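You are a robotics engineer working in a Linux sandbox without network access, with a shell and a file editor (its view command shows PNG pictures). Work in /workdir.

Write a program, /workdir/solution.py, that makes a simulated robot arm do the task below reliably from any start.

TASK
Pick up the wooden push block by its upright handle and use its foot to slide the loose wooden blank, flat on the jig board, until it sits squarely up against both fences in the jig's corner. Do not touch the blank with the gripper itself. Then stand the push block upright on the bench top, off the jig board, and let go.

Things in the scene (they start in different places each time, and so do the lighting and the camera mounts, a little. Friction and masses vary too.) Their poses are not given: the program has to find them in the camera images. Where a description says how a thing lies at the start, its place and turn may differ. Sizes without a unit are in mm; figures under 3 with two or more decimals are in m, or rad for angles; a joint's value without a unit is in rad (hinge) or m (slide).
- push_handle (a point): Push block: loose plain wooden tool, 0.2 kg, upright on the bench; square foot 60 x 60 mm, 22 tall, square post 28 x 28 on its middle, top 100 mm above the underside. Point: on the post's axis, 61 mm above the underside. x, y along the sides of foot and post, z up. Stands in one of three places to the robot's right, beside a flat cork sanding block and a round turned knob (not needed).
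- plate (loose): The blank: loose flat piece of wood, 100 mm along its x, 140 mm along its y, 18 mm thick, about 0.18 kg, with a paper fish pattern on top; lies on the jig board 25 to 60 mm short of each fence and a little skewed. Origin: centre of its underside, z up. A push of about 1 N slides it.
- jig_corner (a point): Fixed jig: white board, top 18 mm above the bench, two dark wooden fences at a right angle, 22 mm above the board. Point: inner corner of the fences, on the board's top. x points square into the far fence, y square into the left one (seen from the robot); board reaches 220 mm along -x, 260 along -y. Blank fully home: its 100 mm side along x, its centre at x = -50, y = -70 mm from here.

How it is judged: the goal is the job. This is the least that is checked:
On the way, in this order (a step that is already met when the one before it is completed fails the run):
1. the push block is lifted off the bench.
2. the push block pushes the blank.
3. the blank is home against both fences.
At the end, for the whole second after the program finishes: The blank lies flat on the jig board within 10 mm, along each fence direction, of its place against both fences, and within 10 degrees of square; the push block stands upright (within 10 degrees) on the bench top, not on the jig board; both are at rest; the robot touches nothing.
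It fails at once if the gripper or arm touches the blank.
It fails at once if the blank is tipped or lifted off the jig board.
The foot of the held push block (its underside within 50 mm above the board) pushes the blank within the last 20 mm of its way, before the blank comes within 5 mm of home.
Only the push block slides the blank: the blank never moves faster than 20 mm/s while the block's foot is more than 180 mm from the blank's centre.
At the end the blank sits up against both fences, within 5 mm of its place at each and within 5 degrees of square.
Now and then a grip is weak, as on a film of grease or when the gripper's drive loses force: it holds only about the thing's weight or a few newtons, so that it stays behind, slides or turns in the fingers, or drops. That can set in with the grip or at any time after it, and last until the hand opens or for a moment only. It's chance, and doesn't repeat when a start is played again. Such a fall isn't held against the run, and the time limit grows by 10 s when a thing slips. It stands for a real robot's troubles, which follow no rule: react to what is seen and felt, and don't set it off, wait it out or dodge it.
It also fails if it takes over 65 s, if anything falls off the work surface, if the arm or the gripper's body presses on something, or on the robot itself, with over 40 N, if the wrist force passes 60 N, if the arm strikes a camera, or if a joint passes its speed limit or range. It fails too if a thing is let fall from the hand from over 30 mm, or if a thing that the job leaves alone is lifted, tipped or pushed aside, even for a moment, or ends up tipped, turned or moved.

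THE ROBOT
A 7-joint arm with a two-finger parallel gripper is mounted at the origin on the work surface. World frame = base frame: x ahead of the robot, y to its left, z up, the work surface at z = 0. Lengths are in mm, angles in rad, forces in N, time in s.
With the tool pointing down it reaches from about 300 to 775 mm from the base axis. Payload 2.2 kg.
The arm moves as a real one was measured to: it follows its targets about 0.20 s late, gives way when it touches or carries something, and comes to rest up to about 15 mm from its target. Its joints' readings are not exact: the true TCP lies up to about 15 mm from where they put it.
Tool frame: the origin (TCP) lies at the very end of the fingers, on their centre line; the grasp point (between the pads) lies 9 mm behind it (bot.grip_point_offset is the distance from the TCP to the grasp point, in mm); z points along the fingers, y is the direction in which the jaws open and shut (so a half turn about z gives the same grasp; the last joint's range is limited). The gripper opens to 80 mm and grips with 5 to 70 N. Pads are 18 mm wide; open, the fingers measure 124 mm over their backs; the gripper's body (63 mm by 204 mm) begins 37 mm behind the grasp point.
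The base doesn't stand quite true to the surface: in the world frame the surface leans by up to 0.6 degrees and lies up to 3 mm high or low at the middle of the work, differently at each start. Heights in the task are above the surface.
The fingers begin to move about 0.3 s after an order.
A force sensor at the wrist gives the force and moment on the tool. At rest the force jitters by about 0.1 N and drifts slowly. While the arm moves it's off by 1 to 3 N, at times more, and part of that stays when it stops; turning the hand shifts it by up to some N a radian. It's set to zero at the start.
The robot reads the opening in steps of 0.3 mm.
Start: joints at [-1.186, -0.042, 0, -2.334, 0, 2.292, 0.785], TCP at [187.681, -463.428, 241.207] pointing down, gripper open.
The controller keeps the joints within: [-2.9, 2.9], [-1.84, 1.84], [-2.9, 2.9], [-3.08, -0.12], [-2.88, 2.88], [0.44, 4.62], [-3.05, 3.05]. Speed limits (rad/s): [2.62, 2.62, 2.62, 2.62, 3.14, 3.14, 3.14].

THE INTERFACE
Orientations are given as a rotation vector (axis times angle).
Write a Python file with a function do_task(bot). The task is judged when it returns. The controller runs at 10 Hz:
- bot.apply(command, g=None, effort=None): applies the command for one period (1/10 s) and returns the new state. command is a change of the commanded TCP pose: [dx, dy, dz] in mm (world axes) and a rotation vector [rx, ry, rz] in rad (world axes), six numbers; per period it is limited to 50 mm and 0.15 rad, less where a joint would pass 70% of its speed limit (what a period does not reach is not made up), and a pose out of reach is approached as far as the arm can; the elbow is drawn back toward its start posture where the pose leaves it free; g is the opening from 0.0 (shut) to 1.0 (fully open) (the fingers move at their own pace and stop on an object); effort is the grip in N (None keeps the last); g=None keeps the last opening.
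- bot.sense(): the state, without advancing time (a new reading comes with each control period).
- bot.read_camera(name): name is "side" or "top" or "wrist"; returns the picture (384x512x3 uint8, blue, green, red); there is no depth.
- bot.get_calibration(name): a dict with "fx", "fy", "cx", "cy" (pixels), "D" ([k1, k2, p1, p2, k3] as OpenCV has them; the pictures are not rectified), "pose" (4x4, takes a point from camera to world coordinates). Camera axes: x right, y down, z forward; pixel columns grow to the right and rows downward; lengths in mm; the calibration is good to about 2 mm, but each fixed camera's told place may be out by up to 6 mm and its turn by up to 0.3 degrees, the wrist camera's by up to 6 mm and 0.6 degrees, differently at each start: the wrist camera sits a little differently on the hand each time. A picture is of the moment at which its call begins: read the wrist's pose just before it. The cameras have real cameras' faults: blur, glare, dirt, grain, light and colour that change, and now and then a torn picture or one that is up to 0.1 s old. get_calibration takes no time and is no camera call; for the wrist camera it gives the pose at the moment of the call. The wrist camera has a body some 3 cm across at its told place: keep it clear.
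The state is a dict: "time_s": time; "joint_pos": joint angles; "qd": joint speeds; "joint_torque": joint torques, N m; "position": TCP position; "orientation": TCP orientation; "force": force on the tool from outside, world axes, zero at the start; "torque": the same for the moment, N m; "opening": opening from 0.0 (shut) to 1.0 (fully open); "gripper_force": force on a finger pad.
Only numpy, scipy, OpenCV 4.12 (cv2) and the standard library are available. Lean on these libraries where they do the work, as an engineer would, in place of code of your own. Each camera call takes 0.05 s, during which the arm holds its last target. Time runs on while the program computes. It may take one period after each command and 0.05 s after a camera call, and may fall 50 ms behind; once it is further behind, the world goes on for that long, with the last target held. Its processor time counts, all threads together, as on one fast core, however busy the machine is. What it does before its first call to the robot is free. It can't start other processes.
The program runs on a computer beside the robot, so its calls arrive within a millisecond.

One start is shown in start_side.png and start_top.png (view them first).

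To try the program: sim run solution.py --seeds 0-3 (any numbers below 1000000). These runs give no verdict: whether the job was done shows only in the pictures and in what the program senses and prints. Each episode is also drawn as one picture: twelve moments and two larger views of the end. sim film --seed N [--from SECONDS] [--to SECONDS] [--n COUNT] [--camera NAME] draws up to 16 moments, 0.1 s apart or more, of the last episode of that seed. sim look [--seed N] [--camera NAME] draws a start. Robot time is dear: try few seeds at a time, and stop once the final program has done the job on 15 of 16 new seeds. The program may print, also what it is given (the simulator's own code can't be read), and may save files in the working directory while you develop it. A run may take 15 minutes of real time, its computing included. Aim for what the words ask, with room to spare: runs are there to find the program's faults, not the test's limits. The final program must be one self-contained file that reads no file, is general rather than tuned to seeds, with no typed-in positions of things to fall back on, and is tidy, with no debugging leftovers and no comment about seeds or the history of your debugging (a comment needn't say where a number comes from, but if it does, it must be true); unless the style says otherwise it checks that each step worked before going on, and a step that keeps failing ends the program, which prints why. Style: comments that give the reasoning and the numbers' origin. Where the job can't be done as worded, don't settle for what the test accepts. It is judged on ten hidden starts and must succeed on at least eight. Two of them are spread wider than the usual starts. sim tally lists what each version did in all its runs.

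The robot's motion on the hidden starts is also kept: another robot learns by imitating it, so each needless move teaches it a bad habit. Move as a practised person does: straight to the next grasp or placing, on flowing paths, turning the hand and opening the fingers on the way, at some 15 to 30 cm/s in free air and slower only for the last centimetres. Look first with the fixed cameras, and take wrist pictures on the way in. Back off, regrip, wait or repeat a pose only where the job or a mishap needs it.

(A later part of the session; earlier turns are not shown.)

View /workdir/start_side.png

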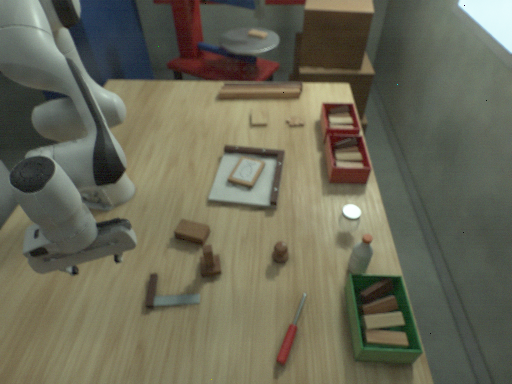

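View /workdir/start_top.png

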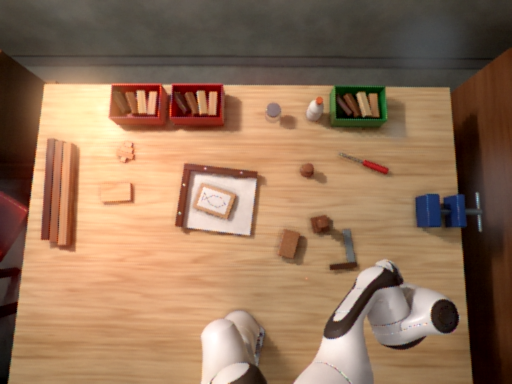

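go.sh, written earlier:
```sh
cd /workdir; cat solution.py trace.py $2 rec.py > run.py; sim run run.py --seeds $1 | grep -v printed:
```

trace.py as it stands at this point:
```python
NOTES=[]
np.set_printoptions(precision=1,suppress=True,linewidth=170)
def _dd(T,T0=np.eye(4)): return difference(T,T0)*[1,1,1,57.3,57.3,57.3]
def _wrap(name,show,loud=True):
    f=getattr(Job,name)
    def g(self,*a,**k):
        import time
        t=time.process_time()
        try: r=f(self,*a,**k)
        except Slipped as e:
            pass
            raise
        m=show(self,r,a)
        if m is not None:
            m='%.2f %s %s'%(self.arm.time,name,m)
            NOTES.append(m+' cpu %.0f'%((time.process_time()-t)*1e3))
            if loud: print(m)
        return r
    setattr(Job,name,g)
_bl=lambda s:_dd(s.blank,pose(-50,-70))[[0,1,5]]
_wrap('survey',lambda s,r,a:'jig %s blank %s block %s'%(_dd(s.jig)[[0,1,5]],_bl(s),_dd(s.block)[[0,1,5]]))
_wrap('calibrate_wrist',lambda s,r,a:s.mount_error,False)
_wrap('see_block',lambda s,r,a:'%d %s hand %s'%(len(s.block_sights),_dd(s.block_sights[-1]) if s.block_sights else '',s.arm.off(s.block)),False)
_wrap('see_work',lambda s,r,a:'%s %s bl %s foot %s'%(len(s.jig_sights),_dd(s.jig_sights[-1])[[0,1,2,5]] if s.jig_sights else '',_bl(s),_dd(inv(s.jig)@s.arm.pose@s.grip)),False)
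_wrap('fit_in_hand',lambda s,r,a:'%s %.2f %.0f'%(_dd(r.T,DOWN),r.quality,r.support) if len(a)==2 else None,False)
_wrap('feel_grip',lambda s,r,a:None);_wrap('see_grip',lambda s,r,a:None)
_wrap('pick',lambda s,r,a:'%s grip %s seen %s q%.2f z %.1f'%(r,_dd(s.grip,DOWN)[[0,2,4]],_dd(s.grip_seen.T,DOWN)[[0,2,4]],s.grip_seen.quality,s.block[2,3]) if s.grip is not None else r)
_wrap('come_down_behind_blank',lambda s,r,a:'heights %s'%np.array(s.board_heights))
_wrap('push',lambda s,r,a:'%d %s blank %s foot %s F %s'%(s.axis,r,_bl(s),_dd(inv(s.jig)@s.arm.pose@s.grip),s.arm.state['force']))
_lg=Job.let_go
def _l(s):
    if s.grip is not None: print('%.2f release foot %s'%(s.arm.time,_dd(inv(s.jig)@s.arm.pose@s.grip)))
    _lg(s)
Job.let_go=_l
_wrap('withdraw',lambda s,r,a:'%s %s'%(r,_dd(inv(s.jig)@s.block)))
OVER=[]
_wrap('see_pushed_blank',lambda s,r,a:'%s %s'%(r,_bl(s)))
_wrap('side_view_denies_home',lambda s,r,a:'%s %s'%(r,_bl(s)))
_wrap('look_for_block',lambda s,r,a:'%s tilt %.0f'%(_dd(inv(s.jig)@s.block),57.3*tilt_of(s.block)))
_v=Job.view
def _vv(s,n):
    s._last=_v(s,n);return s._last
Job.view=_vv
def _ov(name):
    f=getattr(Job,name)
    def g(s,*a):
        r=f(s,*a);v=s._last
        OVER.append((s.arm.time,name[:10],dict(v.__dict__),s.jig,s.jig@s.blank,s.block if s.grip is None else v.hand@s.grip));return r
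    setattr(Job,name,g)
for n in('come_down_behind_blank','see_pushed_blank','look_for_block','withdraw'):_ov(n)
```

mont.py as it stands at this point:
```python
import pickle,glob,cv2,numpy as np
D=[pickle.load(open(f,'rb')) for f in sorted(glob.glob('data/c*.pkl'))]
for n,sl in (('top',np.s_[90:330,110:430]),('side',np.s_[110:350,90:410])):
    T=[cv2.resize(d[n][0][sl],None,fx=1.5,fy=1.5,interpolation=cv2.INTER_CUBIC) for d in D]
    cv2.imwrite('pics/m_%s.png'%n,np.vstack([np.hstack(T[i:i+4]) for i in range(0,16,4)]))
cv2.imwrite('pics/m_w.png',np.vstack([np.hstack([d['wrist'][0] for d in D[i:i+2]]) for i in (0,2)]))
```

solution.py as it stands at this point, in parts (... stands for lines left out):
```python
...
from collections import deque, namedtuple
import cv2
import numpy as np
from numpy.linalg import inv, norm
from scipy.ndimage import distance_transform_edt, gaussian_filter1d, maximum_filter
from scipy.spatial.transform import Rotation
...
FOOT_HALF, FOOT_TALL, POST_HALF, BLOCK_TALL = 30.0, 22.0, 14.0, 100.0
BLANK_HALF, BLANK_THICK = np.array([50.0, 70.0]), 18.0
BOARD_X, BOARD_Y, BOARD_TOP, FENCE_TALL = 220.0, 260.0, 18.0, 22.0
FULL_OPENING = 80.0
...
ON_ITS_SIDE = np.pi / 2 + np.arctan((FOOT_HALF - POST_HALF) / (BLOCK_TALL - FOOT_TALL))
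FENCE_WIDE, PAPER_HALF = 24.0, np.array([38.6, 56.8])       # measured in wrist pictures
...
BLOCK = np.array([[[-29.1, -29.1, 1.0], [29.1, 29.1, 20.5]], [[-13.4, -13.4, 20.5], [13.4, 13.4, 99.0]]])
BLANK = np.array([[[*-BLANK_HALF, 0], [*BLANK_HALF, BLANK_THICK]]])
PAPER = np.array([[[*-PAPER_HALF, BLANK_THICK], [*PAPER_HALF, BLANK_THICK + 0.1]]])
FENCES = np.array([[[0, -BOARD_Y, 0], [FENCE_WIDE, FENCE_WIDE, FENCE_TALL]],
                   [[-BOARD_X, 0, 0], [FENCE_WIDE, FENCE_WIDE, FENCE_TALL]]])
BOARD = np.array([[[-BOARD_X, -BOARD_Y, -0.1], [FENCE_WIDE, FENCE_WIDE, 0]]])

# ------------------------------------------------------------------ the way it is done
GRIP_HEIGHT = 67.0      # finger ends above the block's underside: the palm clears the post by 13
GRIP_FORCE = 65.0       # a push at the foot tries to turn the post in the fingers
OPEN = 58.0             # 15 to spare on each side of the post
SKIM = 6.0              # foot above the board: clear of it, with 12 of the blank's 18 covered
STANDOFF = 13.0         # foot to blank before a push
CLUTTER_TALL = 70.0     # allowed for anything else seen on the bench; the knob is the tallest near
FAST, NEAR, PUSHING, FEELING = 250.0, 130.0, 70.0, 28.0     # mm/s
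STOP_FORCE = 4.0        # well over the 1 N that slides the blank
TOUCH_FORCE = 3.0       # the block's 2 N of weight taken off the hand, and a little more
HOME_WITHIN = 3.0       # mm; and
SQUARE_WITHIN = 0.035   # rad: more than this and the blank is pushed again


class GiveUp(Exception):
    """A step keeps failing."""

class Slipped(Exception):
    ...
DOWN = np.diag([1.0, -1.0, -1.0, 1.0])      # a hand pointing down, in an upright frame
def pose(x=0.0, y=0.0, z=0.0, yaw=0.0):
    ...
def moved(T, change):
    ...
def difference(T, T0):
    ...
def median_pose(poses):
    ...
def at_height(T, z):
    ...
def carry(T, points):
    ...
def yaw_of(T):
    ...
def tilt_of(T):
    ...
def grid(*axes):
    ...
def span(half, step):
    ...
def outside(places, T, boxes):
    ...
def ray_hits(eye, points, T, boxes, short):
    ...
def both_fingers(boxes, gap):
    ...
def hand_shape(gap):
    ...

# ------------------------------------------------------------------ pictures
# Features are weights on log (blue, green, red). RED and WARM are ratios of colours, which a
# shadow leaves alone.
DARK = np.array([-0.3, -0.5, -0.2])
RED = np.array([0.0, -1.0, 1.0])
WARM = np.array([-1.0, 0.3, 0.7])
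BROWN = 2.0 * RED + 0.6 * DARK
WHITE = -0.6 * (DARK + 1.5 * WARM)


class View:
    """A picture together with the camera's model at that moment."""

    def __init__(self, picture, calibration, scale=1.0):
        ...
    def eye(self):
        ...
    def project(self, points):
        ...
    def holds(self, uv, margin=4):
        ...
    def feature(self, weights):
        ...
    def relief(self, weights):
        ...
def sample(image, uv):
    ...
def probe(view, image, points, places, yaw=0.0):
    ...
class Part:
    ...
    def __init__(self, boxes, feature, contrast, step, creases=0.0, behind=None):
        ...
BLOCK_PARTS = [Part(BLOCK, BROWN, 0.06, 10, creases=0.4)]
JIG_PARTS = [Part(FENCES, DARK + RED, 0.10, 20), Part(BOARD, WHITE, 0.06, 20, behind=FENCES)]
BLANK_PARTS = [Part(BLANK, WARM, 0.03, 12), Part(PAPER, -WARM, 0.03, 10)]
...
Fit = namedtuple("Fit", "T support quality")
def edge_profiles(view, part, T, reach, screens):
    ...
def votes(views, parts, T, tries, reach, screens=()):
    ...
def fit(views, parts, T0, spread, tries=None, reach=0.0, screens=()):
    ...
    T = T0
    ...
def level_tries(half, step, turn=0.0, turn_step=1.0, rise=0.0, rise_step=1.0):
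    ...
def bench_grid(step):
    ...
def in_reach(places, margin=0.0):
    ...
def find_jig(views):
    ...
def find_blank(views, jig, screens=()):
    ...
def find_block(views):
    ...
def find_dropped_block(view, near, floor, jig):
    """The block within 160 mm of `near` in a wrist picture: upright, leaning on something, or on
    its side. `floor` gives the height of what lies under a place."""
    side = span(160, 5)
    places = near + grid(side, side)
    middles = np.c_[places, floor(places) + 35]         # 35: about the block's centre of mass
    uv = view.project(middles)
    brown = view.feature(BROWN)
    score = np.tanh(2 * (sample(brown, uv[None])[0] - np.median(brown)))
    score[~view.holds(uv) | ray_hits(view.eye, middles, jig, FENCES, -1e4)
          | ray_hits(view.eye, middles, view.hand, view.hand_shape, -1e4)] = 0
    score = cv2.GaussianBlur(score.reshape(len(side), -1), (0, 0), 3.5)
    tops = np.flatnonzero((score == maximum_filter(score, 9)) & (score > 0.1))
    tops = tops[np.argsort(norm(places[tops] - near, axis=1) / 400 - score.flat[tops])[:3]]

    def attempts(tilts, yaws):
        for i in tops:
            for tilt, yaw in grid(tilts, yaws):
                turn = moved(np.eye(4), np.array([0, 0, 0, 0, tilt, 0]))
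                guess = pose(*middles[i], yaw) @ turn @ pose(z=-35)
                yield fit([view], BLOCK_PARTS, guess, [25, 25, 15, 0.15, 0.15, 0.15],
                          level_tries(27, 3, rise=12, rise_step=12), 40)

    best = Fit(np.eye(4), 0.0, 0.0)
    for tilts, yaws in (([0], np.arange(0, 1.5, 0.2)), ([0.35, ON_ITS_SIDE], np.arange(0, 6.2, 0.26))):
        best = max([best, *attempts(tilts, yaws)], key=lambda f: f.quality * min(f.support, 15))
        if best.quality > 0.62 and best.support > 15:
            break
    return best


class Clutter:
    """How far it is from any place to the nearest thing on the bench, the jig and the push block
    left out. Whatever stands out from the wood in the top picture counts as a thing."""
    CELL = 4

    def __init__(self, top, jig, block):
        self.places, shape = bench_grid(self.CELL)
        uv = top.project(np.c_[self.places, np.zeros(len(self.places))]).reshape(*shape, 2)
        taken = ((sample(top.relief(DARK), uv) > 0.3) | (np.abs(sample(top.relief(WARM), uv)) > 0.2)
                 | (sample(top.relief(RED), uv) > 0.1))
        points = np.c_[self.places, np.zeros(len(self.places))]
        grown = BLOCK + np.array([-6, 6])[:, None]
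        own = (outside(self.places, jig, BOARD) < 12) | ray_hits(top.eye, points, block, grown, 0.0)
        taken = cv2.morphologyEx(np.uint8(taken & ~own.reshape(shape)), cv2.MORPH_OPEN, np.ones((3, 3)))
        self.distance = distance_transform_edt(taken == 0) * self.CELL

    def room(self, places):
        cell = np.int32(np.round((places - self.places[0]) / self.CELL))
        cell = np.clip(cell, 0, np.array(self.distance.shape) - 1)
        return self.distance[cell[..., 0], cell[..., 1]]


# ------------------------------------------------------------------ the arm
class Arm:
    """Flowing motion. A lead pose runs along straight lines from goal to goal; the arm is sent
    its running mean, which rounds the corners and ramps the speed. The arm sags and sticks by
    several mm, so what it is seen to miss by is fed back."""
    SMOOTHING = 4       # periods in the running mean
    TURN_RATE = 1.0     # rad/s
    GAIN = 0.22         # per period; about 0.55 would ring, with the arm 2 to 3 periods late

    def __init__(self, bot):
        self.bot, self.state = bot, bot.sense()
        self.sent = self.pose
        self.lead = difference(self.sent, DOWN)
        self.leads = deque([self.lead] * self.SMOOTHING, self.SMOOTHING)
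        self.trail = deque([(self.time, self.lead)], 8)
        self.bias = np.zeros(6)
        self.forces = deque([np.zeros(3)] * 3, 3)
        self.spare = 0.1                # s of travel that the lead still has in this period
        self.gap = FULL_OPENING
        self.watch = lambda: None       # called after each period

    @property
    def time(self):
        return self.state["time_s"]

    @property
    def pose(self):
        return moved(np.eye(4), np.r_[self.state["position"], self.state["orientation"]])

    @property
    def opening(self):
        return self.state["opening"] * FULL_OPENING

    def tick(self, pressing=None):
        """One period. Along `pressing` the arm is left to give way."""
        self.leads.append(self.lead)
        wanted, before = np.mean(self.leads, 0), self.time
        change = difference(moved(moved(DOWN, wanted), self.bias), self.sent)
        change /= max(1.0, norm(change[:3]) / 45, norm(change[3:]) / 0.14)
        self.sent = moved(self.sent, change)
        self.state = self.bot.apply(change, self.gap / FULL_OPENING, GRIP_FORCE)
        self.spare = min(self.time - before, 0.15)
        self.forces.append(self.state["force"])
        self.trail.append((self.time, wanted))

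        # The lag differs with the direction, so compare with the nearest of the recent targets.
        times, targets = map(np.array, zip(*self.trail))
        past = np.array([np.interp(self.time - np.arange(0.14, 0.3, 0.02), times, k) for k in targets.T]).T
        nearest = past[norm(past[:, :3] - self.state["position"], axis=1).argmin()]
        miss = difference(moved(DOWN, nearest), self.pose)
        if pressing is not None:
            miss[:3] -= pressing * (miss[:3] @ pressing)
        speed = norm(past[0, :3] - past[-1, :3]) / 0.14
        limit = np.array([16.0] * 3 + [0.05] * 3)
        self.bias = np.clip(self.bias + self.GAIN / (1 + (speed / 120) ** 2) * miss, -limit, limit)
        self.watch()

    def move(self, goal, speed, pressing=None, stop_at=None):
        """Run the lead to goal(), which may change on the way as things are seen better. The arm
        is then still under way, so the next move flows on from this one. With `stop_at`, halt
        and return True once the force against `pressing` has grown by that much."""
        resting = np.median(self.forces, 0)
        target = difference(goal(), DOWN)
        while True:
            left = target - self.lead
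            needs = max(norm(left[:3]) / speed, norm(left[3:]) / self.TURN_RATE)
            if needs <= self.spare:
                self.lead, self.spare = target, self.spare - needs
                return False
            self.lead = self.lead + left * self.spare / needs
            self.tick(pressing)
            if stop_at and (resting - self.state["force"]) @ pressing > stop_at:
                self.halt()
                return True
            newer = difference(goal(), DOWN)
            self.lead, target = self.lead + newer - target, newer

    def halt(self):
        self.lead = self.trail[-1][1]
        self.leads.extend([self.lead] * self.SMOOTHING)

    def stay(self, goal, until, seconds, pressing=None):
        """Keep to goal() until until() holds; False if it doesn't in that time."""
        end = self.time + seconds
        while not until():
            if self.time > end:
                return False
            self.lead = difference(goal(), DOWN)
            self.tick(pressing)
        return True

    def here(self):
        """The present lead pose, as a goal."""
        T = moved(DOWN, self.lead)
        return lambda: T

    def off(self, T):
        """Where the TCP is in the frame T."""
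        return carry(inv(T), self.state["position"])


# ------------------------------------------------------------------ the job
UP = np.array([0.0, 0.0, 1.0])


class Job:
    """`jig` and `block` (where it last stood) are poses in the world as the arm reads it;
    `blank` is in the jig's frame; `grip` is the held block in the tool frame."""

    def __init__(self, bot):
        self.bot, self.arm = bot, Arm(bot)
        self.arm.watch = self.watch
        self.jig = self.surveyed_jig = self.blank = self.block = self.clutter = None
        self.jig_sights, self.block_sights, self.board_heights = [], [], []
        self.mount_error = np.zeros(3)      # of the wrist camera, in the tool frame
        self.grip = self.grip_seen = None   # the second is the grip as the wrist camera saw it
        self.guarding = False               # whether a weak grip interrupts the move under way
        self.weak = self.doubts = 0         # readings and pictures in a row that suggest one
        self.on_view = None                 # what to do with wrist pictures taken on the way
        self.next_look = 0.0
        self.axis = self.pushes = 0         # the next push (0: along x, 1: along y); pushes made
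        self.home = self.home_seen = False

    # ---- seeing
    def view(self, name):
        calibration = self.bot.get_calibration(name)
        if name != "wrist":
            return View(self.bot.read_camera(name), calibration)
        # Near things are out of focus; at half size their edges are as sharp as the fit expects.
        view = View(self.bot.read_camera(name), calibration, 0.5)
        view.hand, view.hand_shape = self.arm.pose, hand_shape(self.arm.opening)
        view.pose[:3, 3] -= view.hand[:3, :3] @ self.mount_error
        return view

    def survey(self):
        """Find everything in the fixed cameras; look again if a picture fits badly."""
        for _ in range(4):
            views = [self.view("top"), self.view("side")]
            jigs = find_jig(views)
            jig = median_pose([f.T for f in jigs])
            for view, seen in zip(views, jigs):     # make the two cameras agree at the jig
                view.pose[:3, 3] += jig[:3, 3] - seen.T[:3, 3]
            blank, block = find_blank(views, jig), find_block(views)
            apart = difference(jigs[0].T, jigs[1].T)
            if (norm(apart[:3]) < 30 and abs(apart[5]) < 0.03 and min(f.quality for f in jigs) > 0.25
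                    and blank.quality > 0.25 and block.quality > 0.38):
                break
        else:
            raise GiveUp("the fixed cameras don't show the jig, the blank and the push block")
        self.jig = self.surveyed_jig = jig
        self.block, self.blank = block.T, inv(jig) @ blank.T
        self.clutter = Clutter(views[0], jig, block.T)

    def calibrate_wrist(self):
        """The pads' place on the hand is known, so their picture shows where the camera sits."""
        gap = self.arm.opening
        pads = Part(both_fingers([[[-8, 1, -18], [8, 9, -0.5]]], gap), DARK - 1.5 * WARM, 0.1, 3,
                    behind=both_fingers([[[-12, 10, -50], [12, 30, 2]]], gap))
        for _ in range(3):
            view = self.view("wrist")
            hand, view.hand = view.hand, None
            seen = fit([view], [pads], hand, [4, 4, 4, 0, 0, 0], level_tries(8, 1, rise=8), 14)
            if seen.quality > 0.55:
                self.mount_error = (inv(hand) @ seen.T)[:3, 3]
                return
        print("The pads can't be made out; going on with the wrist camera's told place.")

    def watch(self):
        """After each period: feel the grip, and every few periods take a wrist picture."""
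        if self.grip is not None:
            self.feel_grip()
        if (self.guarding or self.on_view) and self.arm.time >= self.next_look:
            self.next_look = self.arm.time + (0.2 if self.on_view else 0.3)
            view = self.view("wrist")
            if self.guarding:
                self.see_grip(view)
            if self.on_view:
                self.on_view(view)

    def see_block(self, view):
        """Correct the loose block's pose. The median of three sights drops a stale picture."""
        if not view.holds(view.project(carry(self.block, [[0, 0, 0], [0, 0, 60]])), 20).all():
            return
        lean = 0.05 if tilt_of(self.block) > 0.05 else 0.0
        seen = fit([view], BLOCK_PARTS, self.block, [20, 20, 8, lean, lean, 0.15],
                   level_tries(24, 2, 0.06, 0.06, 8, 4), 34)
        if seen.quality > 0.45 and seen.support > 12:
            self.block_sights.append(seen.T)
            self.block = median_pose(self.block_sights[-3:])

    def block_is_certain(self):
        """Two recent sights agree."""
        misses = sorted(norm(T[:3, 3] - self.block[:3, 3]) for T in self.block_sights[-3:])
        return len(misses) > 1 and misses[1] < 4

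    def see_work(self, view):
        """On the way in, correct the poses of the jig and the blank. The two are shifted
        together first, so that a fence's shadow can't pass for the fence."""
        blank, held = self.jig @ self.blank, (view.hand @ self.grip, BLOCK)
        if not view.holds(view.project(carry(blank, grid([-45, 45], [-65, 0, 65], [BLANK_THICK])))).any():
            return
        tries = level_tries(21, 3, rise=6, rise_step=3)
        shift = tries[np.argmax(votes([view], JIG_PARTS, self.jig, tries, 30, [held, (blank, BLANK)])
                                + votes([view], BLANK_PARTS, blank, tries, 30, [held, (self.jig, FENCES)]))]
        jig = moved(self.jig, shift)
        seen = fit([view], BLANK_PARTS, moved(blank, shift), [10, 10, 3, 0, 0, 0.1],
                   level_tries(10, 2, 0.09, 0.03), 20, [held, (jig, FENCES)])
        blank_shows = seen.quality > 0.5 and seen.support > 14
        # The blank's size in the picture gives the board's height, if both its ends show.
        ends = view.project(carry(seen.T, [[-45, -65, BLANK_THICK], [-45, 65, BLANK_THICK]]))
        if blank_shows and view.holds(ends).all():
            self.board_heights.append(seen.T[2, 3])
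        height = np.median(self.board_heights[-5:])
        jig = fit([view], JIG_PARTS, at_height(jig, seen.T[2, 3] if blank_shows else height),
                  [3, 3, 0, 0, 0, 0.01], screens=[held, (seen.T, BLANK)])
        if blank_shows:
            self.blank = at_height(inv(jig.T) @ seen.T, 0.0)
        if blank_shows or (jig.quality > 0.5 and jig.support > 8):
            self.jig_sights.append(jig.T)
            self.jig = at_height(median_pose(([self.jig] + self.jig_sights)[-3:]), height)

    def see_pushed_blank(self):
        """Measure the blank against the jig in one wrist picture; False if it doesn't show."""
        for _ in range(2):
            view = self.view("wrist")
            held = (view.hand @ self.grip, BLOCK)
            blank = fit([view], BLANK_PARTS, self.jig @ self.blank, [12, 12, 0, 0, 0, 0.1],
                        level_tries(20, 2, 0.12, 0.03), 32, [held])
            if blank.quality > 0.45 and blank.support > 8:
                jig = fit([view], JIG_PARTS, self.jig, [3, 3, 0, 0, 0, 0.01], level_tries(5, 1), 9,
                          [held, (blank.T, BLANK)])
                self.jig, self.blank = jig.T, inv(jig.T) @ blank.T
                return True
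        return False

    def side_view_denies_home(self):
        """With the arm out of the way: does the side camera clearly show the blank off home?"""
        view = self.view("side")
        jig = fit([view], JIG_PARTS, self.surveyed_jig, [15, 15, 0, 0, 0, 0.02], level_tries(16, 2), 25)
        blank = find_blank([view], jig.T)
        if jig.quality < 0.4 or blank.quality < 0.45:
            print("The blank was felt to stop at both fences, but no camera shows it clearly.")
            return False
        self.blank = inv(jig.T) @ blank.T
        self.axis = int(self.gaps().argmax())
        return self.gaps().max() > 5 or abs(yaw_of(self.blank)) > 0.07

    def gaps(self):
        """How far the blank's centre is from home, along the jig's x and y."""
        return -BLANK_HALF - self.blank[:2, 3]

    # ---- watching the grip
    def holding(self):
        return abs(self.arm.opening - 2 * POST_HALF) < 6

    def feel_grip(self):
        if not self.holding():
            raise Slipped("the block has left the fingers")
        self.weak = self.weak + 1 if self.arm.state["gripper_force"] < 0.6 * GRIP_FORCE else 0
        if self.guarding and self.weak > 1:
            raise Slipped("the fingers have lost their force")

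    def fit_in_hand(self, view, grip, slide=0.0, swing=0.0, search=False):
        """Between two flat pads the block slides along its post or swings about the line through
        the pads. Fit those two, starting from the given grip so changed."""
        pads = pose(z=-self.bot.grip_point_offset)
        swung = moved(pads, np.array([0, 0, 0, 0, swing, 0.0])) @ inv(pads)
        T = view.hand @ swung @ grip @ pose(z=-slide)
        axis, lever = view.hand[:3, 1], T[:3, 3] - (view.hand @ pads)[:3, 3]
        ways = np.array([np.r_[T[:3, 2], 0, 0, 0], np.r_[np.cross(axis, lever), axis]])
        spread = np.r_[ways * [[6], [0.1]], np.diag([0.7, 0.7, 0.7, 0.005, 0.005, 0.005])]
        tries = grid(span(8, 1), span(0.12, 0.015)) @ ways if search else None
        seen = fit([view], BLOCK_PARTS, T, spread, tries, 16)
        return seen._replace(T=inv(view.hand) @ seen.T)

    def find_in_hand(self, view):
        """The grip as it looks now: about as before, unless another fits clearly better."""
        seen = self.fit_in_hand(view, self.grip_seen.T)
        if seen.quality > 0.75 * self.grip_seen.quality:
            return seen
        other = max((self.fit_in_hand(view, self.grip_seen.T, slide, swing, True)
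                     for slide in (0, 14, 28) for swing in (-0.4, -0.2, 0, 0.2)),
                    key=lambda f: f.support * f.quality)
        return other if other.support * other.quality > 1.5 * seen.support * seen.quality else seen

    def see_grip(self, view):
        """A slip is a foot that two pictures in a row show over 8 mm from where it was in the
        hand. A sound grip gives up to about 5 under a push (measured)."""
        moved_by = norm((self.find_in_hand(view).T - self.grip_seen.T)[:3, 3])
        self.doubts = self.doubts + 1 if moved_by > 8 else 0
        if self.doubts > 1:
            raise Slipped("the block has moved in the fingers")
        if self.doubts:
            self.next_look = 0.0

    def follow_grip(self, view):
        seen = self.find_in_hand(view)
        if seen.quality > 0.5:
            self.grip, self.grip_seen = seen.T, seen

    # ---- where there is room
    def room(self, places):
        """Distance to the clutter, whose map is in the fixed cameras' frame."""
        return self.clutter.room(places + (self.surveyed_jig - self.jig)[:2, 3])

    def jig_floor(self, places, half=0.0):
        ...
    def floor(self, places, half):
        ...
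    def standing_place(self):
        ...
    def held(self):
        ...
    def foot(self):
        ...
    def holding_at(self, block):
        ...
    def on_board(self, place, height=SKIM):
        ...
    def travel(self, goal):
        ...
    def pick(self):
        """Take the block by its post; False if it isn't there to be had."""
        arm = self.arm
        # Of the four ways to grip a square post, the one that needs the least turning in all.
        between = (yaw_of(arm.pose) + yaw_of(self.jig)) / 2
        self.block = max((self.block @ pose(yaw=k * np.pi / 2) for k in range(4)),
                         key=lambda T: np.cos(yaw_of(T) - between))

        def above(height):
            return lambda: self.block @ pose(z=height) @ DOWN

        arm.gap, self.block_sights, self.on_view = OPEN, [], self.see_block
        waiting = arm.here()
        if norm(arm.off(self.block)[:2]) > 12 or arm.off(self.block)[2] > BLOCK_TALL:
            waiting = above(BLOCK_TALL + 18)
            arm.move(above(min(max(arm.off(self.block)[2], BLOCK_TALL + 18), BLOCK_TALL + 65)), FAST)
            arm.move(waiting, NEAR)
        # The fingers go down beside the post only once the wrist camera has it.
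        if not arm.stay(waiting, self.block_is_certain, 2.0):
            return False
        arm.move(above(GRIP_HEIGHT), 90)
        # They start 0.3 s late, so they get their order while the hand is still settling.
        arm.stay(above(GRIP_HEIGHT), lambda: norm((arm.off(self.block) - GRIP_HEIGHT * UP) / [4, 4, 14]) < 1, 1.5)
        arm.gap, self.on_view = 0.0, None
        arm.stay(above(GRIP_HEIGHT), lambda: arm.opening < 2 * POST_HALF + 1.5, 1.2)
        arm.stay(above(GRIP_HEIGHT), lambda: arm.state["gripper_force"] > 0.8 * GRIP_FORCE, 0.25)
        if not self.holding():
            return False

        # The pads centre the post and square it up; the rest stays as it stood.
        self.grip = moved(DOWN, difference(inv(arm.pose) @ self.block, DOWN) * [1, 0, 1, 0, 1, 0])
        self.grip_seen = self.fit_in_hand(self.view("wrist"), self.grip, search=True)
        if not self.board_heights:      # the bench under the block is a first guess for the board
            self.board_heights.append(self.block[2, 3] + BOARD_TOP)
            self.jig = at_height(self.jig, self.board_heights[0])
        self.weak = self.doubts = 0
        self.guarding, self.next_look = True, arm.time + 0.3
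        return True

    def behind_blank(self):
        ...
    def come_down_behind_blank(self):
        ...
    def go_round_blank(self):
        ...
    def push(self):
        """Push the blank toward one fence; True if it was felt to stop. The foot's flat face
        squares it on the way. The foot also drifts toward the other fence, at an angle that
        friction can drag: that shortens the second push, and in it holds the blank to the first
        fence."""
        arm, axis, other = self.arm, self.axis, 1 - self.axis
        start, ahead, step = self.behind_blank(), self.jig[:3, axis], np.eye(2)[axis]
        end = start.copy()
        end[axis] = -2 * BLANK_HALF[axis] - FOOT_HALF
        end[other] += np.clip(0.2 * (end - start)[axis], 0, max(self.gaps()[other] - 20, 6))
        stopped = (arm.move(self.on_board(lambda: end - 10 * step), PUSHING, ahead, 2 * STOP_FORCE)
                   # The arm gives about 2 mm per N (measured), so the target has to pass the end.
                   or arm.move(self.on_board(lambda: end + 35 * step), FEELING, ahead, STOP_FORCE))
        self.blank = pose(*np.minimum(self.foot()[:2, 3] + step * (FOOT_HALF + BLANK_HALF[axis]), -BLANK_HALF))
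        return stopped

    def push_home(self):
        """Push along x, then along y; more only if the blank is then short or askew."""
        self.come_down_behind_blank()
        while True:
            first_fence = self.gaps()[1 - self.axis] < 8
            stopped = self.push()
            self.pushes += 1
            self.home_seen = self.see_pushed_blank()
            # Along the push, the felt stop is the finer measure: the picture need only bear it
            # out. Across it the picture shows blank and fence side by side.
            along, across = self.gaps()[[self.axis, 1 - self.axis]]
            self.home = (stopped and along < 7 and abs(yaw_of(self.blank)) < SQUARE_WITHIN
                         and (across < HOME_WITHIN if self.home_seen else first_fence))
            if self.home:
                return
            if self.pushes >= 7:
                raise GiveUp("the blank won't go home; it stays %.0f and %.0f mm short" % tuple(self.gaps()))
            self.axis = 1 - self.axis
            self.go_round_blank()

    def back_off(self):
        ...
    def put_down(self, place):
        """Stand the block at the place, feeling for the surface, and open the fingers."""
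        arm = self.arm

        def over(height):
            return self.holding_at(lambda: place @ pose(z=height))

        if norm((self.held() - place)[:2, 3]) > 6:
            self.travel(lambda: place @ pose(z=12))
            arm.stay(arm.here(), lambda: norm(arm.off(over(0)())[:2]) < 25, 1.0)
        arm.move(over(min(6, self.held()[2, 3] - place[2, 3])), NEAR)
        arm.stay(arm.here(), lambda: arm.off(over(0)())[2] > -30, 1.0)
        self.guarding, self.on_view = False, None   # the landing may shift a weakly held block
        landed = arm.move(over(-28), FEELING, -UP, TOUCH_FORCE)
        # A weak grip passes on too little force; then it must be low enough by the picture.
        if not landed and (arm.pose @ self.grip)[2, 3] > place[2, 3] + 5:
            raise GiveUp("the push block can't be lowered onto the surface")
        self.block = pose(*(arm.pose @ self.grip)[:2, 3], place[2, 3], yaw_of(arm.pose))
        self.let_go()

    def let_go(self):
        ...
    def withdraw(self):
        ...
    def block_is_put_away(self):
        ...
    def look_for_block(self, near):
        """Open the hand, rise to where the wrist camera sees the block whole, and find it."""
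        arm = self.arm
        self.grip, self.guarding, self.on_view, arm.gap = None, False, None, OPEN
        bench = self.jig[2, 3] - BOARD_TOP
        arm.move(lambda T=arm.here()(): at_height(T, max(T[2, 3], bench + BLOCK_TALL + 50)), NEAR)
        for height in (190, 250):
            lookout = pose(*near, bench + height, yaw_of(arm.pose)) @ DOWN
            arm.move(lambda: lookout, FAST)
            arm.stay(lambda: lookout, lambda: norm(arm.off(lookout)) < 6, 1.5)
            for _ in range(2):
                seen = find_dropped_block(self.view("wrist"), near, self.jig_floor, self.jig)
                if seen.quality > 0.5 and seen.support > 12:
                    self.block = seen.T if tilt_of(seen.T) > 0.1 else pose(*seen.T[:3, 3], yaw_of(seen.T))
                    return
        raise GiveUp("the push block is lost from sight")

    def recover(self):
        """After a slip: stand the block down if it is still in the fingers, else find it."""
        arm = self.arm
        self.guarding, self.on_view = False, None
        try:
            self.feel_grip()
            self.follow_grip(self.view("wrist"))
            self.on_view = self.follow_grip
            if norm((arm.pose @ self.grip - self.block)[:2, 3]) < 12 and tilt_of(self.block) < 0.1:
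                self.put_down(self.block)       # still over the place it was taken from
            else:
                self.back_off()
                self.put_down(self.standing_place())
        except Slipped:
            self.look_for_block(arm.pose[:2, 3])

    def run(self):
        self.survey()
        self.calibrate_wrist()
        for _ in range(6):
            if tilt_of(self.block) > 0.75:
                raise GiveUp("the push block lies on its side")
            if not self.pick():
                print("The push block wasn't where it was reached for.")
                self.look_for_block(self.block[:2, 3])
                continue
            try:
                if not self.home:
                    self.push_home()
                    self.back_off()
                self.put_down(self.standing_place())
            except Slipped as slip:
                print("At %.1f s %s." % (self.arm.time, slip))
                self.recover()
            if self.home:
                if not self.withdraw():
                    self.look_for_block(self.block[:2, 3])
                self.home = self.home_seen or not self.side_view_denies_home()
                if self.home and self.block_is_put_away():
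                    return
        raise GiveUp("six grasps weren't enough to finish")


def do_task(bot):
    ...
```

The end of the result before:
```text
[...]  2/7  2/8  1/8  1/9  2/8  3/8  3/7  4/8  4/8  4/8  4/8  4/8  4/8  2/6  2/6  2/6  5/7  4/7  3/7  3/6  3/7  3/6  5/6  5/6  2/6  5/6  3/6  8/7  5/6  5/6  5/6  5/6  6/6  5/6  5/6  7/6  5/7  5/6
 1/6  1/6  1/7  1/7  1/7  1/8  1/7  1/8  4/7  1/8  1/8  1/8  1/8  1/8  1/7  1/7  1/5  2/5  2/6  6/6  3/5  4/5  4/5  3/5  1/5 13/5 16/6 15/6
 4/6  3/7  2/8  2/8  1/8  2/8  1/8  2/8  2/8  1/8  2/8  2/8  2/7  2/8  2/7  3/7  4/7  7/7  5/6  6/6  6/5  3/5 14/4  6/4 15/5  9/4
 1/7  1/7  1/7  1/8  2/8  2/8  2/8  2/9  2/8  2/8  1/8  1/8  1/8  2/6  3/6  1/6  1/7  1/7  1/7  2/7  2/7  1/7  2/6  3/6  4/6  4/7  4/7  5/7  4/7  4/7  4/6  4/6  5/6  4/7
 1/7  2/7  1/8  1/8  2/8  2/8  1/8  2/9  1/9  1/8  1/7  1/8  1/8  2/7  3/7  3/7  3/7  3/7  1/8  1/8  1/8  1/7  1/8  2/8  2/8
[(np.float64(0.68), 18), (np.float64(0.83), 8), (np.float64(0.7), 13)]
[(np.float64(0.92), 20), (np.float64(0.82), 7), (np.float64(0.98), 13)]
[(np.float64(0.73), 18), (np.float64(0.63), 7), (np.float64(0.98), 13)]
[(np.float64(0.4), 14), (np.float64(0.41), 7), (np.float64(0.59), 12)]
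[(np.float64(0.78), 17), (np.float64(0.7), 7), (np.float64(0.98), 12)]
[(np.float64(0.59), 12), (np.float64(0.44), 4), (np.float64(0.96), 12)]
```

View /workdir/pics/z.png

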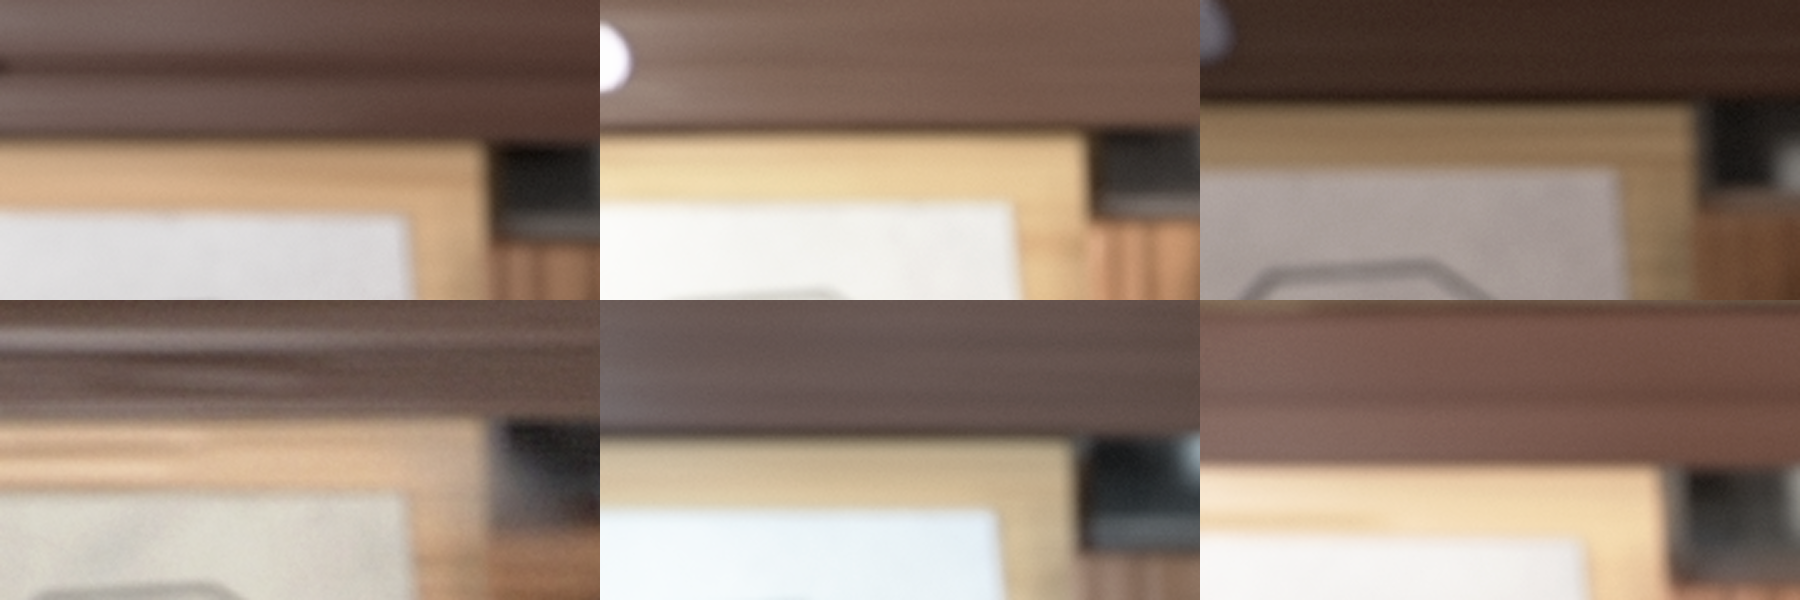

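```bash
cd /workdir; python3 - <<'E'
s=open('solution.py').read()
def rep(a,b):
    global s
    assert s.count(a)==1,(s.count(a),a); s=s.replace(a,b)
def cut(a,b,new):
    global s
    i=s.index(a);j=s.index(b,i);s=s[:i]+new+s[j:]
rep("BROWN = 2.0 * RED + 0.6 * DARK","BROWN = 3.0 * RED + 0.3 * DARK")
rep("SKIM = 6.0              # foot above the board: clear of it, with 12 of","SKIM = 7.0              # foot above the board: clear of it, with 11 of")
rep("HOME_WITHIN = 3.0 ","HOME_WITHIN = 3.5 ")
rep("        self.grip = self.grip_seen = None   # the second is the grip as the wrist camera saw it\n","        self.grip, self.grip_sights = None, []\n")
rep("< 0.6 * GRIP_FORCE else 0","< 0.9 * GRIP_FORCE else 0")
rep('''arm.state["gripper_force"] > 0.8 * GRIP_FORCE, 0.25)''','''arm.state["gripper_force"] > 0.9 * GRIP_FORCE, 0.25)''')
rep('''        self.grip_seen = self.fit_in_hand(self.view("wrist"), self.grip, search=True)\n''','')
cut("    def fit_in_hand","    # ---- where there is room",'''    def fit_in_hand(self, view, slide=0.0, swing=0.0):
        """Between two flat pads the block slides along its post or swings about the line through
        the pads. Fit those two, starting from the known grip so changed."""
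        pads = pose(z=-self.bot.grip_point_offset)
        swung = moved(pads, np.array([0, 0, 0, 0, swing, 0.0])) @ inv(pads)
        T = view.hand @ swung @ self.grip @ pose(z=-slide)
        axis, lever = view.hand[:3, 1], T[:3, 3] - (view.hand @ pads)[:3, 3]
        ways = np.array([np.r_[T[:3, 2], 0, 0, 0], np.r_[np.cross(axis, lever), axis]])
        spread = np.r_[ways * [[6], [0.1]], np.diag([0.7, 0.7, 0.7, 0.005, 0.005, 0.005])]
        seen = fit([view], BLOCK_PARTS, T, spread, grid(span(8, 1), span(0.12, 0.015)) @ ways, 16)
        return seen._replace(T=inv(view.hand) @ seen.T)

    def find_in_hand(self, view):
        """The grip as it looks now: near the known one, unless another fits clearly better."""
        seen = self.fit_in_hand(view)
        if seen.quality > 0.55:
            return seen
        other = max((self.fit_in_hand(view, slide, swing) for slide in (0, 14, 28) for swing in (-0.4, -0.2, 0, 0.2)),
                    key=lambda f: f.support * f.quality)
        return other if other.support * other.quality > 1.5 * seen.support * seen.quality else seen

    def see_grip(self, view):
        """A slip is a foot that two pictures in a row show over 10 mm from its place in the hand.
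        With a sound grip single pictures were seen to put it up to 8 away."""
        self.doubts = self.doubts + 1 if norm((self.find_in_hand(view).T - self.grip)[:3, 3]) > 10 else 0
        if self.doubts > 1:
            raise Slipped("the block has moved in the fingers")
        if self.doubts:
            self.next_look = 0.0

    def follow_grip(self, view):
        """Keep track of a block that has slipped."""
        seen = self.find_in_hand(view)
        if seen.quality > 0.45:
            self.grip_sights.append(seen.T)
            self.grip = median_pose(self.grip_sights[-3:])

''')
cut('''        for _ in range(2):
            view = self.view("wrist")
            held = (view.hand @ self.grip, BLOCK)''',"                jig = fit([view], JIG_PARTS, self.jig, [3, 3",'''        for wide in (1, 2):
            view = self.view("wrist")
            held = (view.hand @ self.grip, BLOCK)
            blank = fit([view], BLANK_PARTS, self.jig @ self.blank, [12 * wide, 12 * wide, 0, 0, 0, 0.1 * wide],
                        level_tries(18 * wide, 2, 0.12 * wide, 0.03), 32 * wide, [held, (self.jig, FENCES)])
            if blank.quality > 0.4 and blank.support > 8:
''')
cut("        stopped = (arm.move(self.on_board(lambda: end - 10","    def push_home",'''        try:
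            # The arm gives about 2 mm per N (measured), so the target has to pass the end.
            return (arm.move(self.on_board(lambda: end - 10 * step), PUSHING, ahead, 2 * STOP_FORCE)
                    or arm.move(self.on_board(lambda: end + 35 * step), FEELING, ahead, STOP_FORCE))
        finally:        # however the push ends, the blank is now ahead of the foot
            reached = min(self.foot()[axis, 3] + FOOT_HALF + BLANK_HALF[axis], -BLANK_HALF[axis])
            way = max(reached - self.blank[axis, 3], 0.0)
            self.blank = pose(*(self.blank[:2, 3] + way * step), 0, yaw_of(self.blank) * max(0, 1 - way / 35))

''')
cut("        arm.move(over(min(6,","        self.block = pose(*(arm.pose @ self.grip)",'''        arm.move(over(min(10, self.held()[2, 3] - place[2, 3])), NEAR)
        arm.stay(arm.here(), lambda: arm.off(over(0)())[2] > -30, 1.0)
        self.guarding, self.on_view = False, None   # the landing may shift a weakly held block
        # Such a block may also slide up through the fingers unfelt, but with their ends 54 above
        # the surface the palm meets the post. Aiming lower than that, a landing is always felt.
        lowest = at_height(over(0)(), place[2, 3] + 35)
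        if not arm.move(lambda: lowest, FEELING, -UP, TOUCH_FORCE):
            raise GiveUp("the push block's landing can't be felt")
''')
rep('''            self.follow_grip(self.view("wrist"))
            self.on_view = self.follow_grip
''','''            self.grip_sights = [self.grip]
            for _ in range(2):                  # while the arm comes to a stop
                self.follow_grip(self.view("wrist"))
                arm.tick()
            self.on_view = self.follow_grip
''')
rep('''            else:
                self.back_off()
                self.put_down(self.standing_place())
        except''','''            else:
                if not self.home and self.foot()[2, 3] < BLANK_THICK and self.see_pushed_blank():
                    self.axis = int(self.gaps()[0] < HOME_WITHIN)
                self.back_off()
                self.put_down(self.standing_place())
        except''')
open('solution.py','w').write(s)
t=open('trace.py').read()
t=t.replace("_wrap('fit_in_hand',lambda s,r,a:'%s %.2f %.0f'%(_dd(r.T,DOWN),r.quality,r.support) if len(a)==2 else None,False)","_wrap('find_in_hand',lambda s,r,a:'%s %.2f %.0f d %.0f'%(_dd(r.T,DOWN),r.quality,r.support,norm((r.T-s.grip)[:3,3])),False)")
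t=t.replace("seen %s q%.2f ","").replace("_dd(s.grip_seen.T,DOWN)[[0,2,4]],s.grip_seen.quality,","")
open('trace.py','w').write(t)
E
OMP_NUM_THREADS=1 python3 - <<'E'
import pickle,glob
from solution import *
for f in sorted(glob.glob('data/c*.pkl')):
    d=pickle.load(open(f,'rb'));vs=[View(d[n][1],d['c'+n]) for n in('top','side')]
    J=find_jig(vs);jig=median_pose([j.T for j in J])
    for v,j in zip(vs,J): v.pose[:3,3]+=jig[:3,3]-j.T[:3,3]
    k=find_block(vs);print(np.round([J[0].quality,J[1].quality,k.quality,find_blank(vs,jig).quality],2),np.round(k.T[:2,3]),round(yaw_of(k.T)*57))
E
sh go.sh 9-16 | tee out.txt
```

```text
[0.77 0.68 0.61 0.74] [ 536. -137.] -24
[0.85 0.67 0.71 0.84] [ 563. -346.] -2
[0.94 0.52 0.68 0.81] [ 477. -315.] 3
[0.93 0.68 0.7  0.82] [ 503. -366.] -27
[0.97 0.56 0.73 0.81] [ 510. -435.] -1
[0.83 0.77 0.6  0.71] [ 459. -303.] -17
[0.73 0.63 0.68 0.8 ] [ 438. -285.] 30
[0.94 0.6  0.71 0.8 ] [ 414. -374.] -23
[0.96 0.56 0.73 0.83] [ 493. -303.] -23
[0.96 0.7  0.56 0.68] [ 485. -170.] -13
[0.92 0.67 0.64 0.77] [ 468. -332.] -39
[0.79 0.67 0.76 0.6 ] [ 495. -217.] -1
[0.93 0.75 0.67 0.77] [ 629. -296.] 16
[0.93 0.7  0.58 0.79] [ 415. -337.] -3
[0.87 0.74 0.64 0.73] [ 400. -189.] 52
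[0.93 0.72 0.83 0.75] [ 443. -450.] 11
seed 9: ran (18.05 s, 0.3 s of it while the program computed)
  peaks (forces smoothed over 0.04 s; joint_speed as a share of its limit): {'wrist_N': 6.07, 'joint_speed': 0.35}
    0.00 survey jig [615.3 121.    8. ] blank [-34.2 -26.   11.5] block [ 467.4 -331.3  -39.1]
    3.65 pick True grip [-2.  66.7 -0. ] z 2.9
    6.60 come_down_behind_blank heights [20.9 19.3 21.2 22.1 21.6]
    8.35 push 0 True blank [ -2.5 -26.7   0.1] foot [-132.5  -91.1    4.5   -0.1    0.9    0.4] F [-5.1 -0.5 -1.3]
    8.35 see_pushed_blank True [ -3.5 -29.   -0.6]
    12.00 push 1 True blank [-3.5 -1.6 -0.1] foot [ -48.8 -171.6    3.6    0.    -0.    -0.1] F [-0.8 -5.1 -2. ]
    12.00 see_pushed_blank True [-0.5 -0.6 -0.2]
    14.85 release foot [-282.3 -188.7  -18.2    0.    -0.3   -0. ]
    16.70 withdraw True [-282.2 -190.6  -19.4   -0.     0.     0.5]
    LOG 4473334699
seed 10: ran (17.42 s, 0.27 s of it while the program computed)
  peaks (forces smoothed over 0.04 s; joint_speed as a share of its limit): {'wrist_N': 6.69, 'joint_speed': 0.2}
    0.00 survey jig [669.2  98.3 -10.3] blank [-42.7 -54.5   9.7] block [ 493.  -302.4  -23.9]
    3.87 pick True grip [-2.2 66.1  0.1] z 3.7
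    6.57 come_down_behind_blank heights [21.7 21.  23.7 23.9 24. ]
    8.57 push 0 True blank [ -1.1 -56.    0. ] foot [-131.1 -115.4    4.8   -0.6    1.1   -0.1] F [-6.  -0.1 -0.4]
    8.57 see_pushed_blank True [ -2.  -56.6  -0.3]
    12.47 push 1 True blank [-2.  -3.9  0. ] foot [ -50.3 -173.9    6.5    0.1    0.1   -0. ] F [-1.2 -5.4 -1.9]
    12.47 see_pushed_blank True [ 0.4 -0.8 -1.2]
    14.37 release foot [ -60.8 -316.2  -19.5   -0.2    0.4   -0. ]
    16.12 withdraw True [ -58.3 -319.1  -20.8   -0.    -0.    -0.5]
    LOG 4470644530
seed 11: ran (17.97 s, 0.22 s of it while the program computed)
  peaks (forces smoothed over 0.04 s; joint_speed as a share of its limit): {'wrist_N': 6.71, 'joint_speed': 0.23}
    0.00 survey jig [587.  165.7 -13.4] blank [-57.5 -22.8  -9.7] block [ 495.3 -217.2   -2.5]
    4.07 pick True grip [-1.8 67.8  0.1] z -0.9
    7.02 come_down_behind_blank heights [17.1 15.  19.5 19.6 19.5]
    9.12 push 0 True blank [ -1.9 -24.1   0. ] foot [-131.9  -88.1    4.3   -0.5    0.8    0.2] F [-5.5  0.9 -0.4]
    9.12 see_pushed_blank True [ -3.  -20.1  -0.8]
    12.77 push 1 True blank [-3.  -0.  -0.3] foot [ -51.4 -170.     6.    -0.1    0.3    0.1] F [-1.3 -4.3 -1.6]
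    12.77 see_pushed_blank True [-0.1 -0.5 -2.2]
    16.37 push 0 True blank [ 0.  -0.5 -2.2] foot [-127.6  -67.9    4.6   -0.3    1.    -0.2] F [-4.4  0.9 -0.6]
    16.37 see_pushed_blank True [ 2.   2.2 -0.9]
    Giving up: there is no free place to stand the push block
    LOG 4471543173
seed 12: ran (17.75 s, 0.35 s of it while the program computed)
  peaks (forces smoothed over 0.04 s; joint_speed as a share of its limit): {'wrist_N': 6.25, 'joint_speed': 0.23}
    0.00 survey jig [621.7 168.7  -9. ] blank [-47.  -50.7 -11. ] block [ 415.4 -337.6   -3.1]
    3.60 pick True grip [-1.1 66.2  0.1] z 5.1
    6.80 come_down_behind_blank heights [23.1 24.5 23.6 22.9]
    8.65 push 0 True blank [ -2.3 -54.9   0. ] foot [-132.3 -110.5    3.9   -0.4    0.8   -0.4] F [-5.3  0.8 -0.6]
    8.65 see_pushed_blank True [ -3.2 -46.5  -0.8]
    12.55 push 1 True blank [-3.2 -1.   0. ] foot [ -50.1 -171.     6.4   -0.     0.1    0. ] F [-1.2 -4.2 -1.8]
    12.55 see_pushed_blank True [ 1.2 -0.6 -1.1]
    14.80 release foot [-122.7 -318.4  -18.8   -0.    -0.2    0. ]
    16.40 withdraw True [-120.2 -320.7  -17.8   -0.     0.     0.4]
    LOG 4472174082
seed 13: ran (18.54 s, 0.49 s of it while the program computed)
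  peaks (forces smoothed over 0.04 s; joint_speed as a share of its limit): {'wrist_N': 6.86, 'joint_speed': 0.29}
    0.00 survey jig [683.7 214.2  -6.9] blank [-57.8 -24.8 -13.7] block [ 629.  -295.6   16. ]
    4.59 pick True grip [-4.3 66.  -0.6] z -1.3
    8.04 come_down_behind_blank heights [16.7 22.5 23.2 24.1 23.6]
    10.24 push 0 True blank [  0.  -23.6   0. ] foot [-129.9  -88.3    4.8   -0.4    1.     0.1] F [-5.1  0.2 -0.5]
    10.24 see_pushed_blank True [ -2.2 -20.3  -1.1]
    13.49 push 1 True blank [-2.2 -2.9 -0.5] foot [ -52.4 -172.9    6.1    0.1   -0.2    1.1] F [-0.7 -4.2 -0.8]
    13.49 see_pushed_blank True [-1.5 -3.1  1.1]
    15.59 release foot [ -82.9 -318.5  -23.1   -0.1   -0.1    0.1]
    17.19 withdraw True [ -83.7 -320.1  -20.7   -0.    -0.    -0.5]
    LOG 4508059021
seed 14: ran (17.11 s, 0.31 s of it while the program computed)
  peaks (forces smoothed over 0.04 s; joint_speed as a share of its limit): {'wrist_N': 6.17, 'joint_speed': 0.24}
    0.00 survey jig [654.9 182.4  10.4] blank [-36.5 -40.    6.6] block [ 400.7 -189.6  -35.1]
    3.91 pick True grip [-1.6 68.5 -0. ] z 4.0
    6.36 come_down_behind_blank heights [22.  18.1 21.3 20.9]
    8.01 push 0 True blank [ -1.2 -38.8   0. ] foot [-131.2 -101.     4.    -0.7    1.     0.7] F [-4.7 -0.2 -0.7]
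    8.01 see_pushed_blank True [ -3.6 -37.   -0.8]
    11.66 push 1 True blank [-3.6 -0.3  0. ] foot [ -48.3 -170.3    4.7   -0.2   -0.    -0.2] F [ 0.3 -5.1 -1.5]
    11.66 see_pushed_blank True [-0.2  0.7 -0.9]
    14.16 release foot [-222.  -316.6  -15.5   -0.1   -0.1    0. ]
    15.76 withdraw True [-223.3 -318.7  -20.8   -0.     0.     0.1]
    LOG 4508957871
seed 15: ran (17.19 s, 0.29 s of it while the program computed)
  peaks (forces smoothed over 0.04 s; joint_speed as a share of its limit): {'wrist_N': 7.71, 'joint_speed': 0.24}
    0.00 survey jig [653.6 225.8 -13. ] blank [-39.9 -54.4  -4.3] block [ 443.1 -449.8   11.3]
    3.64 pick True grip [-2.1 66.9 -0.1] z -2.8
    7.44 come_down_behind_blank heights [15.2 19.6 20.2 20.1]
    9.09 push 0 True blank [ -2.6 -58.3   0. ] foot [-132.6 -116.8    6.3   -0.8    0.1    0.1] F [-5.9  2.2  1.7]
    9.09 see_pushed_blank True [ -0.6 -52.4  -0.3]
    12.69 push 1 True blank [-0.6 -7.9  0. ] foot [ -51.  -177.9    6.     0.1   -0.     0.6] F [-2.1 -5.   1.1]
    12.69 see_pushed_blank True [-1.1 -3.   1.1]
    14.39 release foot [ -89.7 -317.2  -13.7   -0.2    0.4   -0.3]
    15.89 withdraw True [ -86.6 -317.4  -19.8    0.    -0.    -0.6]
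    LOG 4505657363
seed 16: ran (18.77 s, 0.53 s of it while the program computed)
  peaks (forces smoothed over 0.04 s; joint_speed as a share of its limit): {'wrist_N': 7.66, 'joint_speed': 0.3}
    0.00 survey jig [675.3 220.7  -4.5] blank [-37.9 -57.8  10.1] block [ 669.2 -139.6   32. ]
    5.12 pick True grip [-3.4 66.2 -0.5] z 5.6
    7.83 come_down_behind_blank heights [23.6 15.2 18.6 22.1 23.2 23.6]
    9.82 push 0 True blank [ -0.5 -59.9   0. ] foot [-130.5 -120.4    4.7   -1.     0.8    0.3] F [-5.5  0.5 -0.6]
    9.82 see_pushed_blank True [ -2.9 -60.7  -0.4]
    13.93 push 1 True blank [-2.9 -3.2  0. ] foot [ -50.7 -173.2    6.6   -0.1    0.3   -0.2] F [-1.  -6.5 -1.2]
    13.93 see_pushed_blank True [-0.1  1.3 -0.6]
    15.97 release foot [ -87.7 -313.   -16.    -0.1   -0.1   -0. ]
    17.48 withdraw True [ -87.6 -317.7  -11.8   -0.     0.     0.6]
    LOG 4510973924
seed 9 drawn, picture: /workdir/pics/film_38_9.png
seed 10 drawn, picture: /workdir/pics/film_38_10.png
seed 11 drawn, picture: /workdir/pics/film_38_11.png
seed 12 drawn, picture: /workdir/pics/film_38_12.png
seed 13 drawn, picture: /workdir/pics/film_38_13.png
seed 14 drawn, picture: /workdir/pics/film_38_14.png
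seed 15 drawn, picture: /workdir/pics/film_38_15.png
seed 16 drawn, picture: /workdir/pics/film_38_16.png
8 run
```

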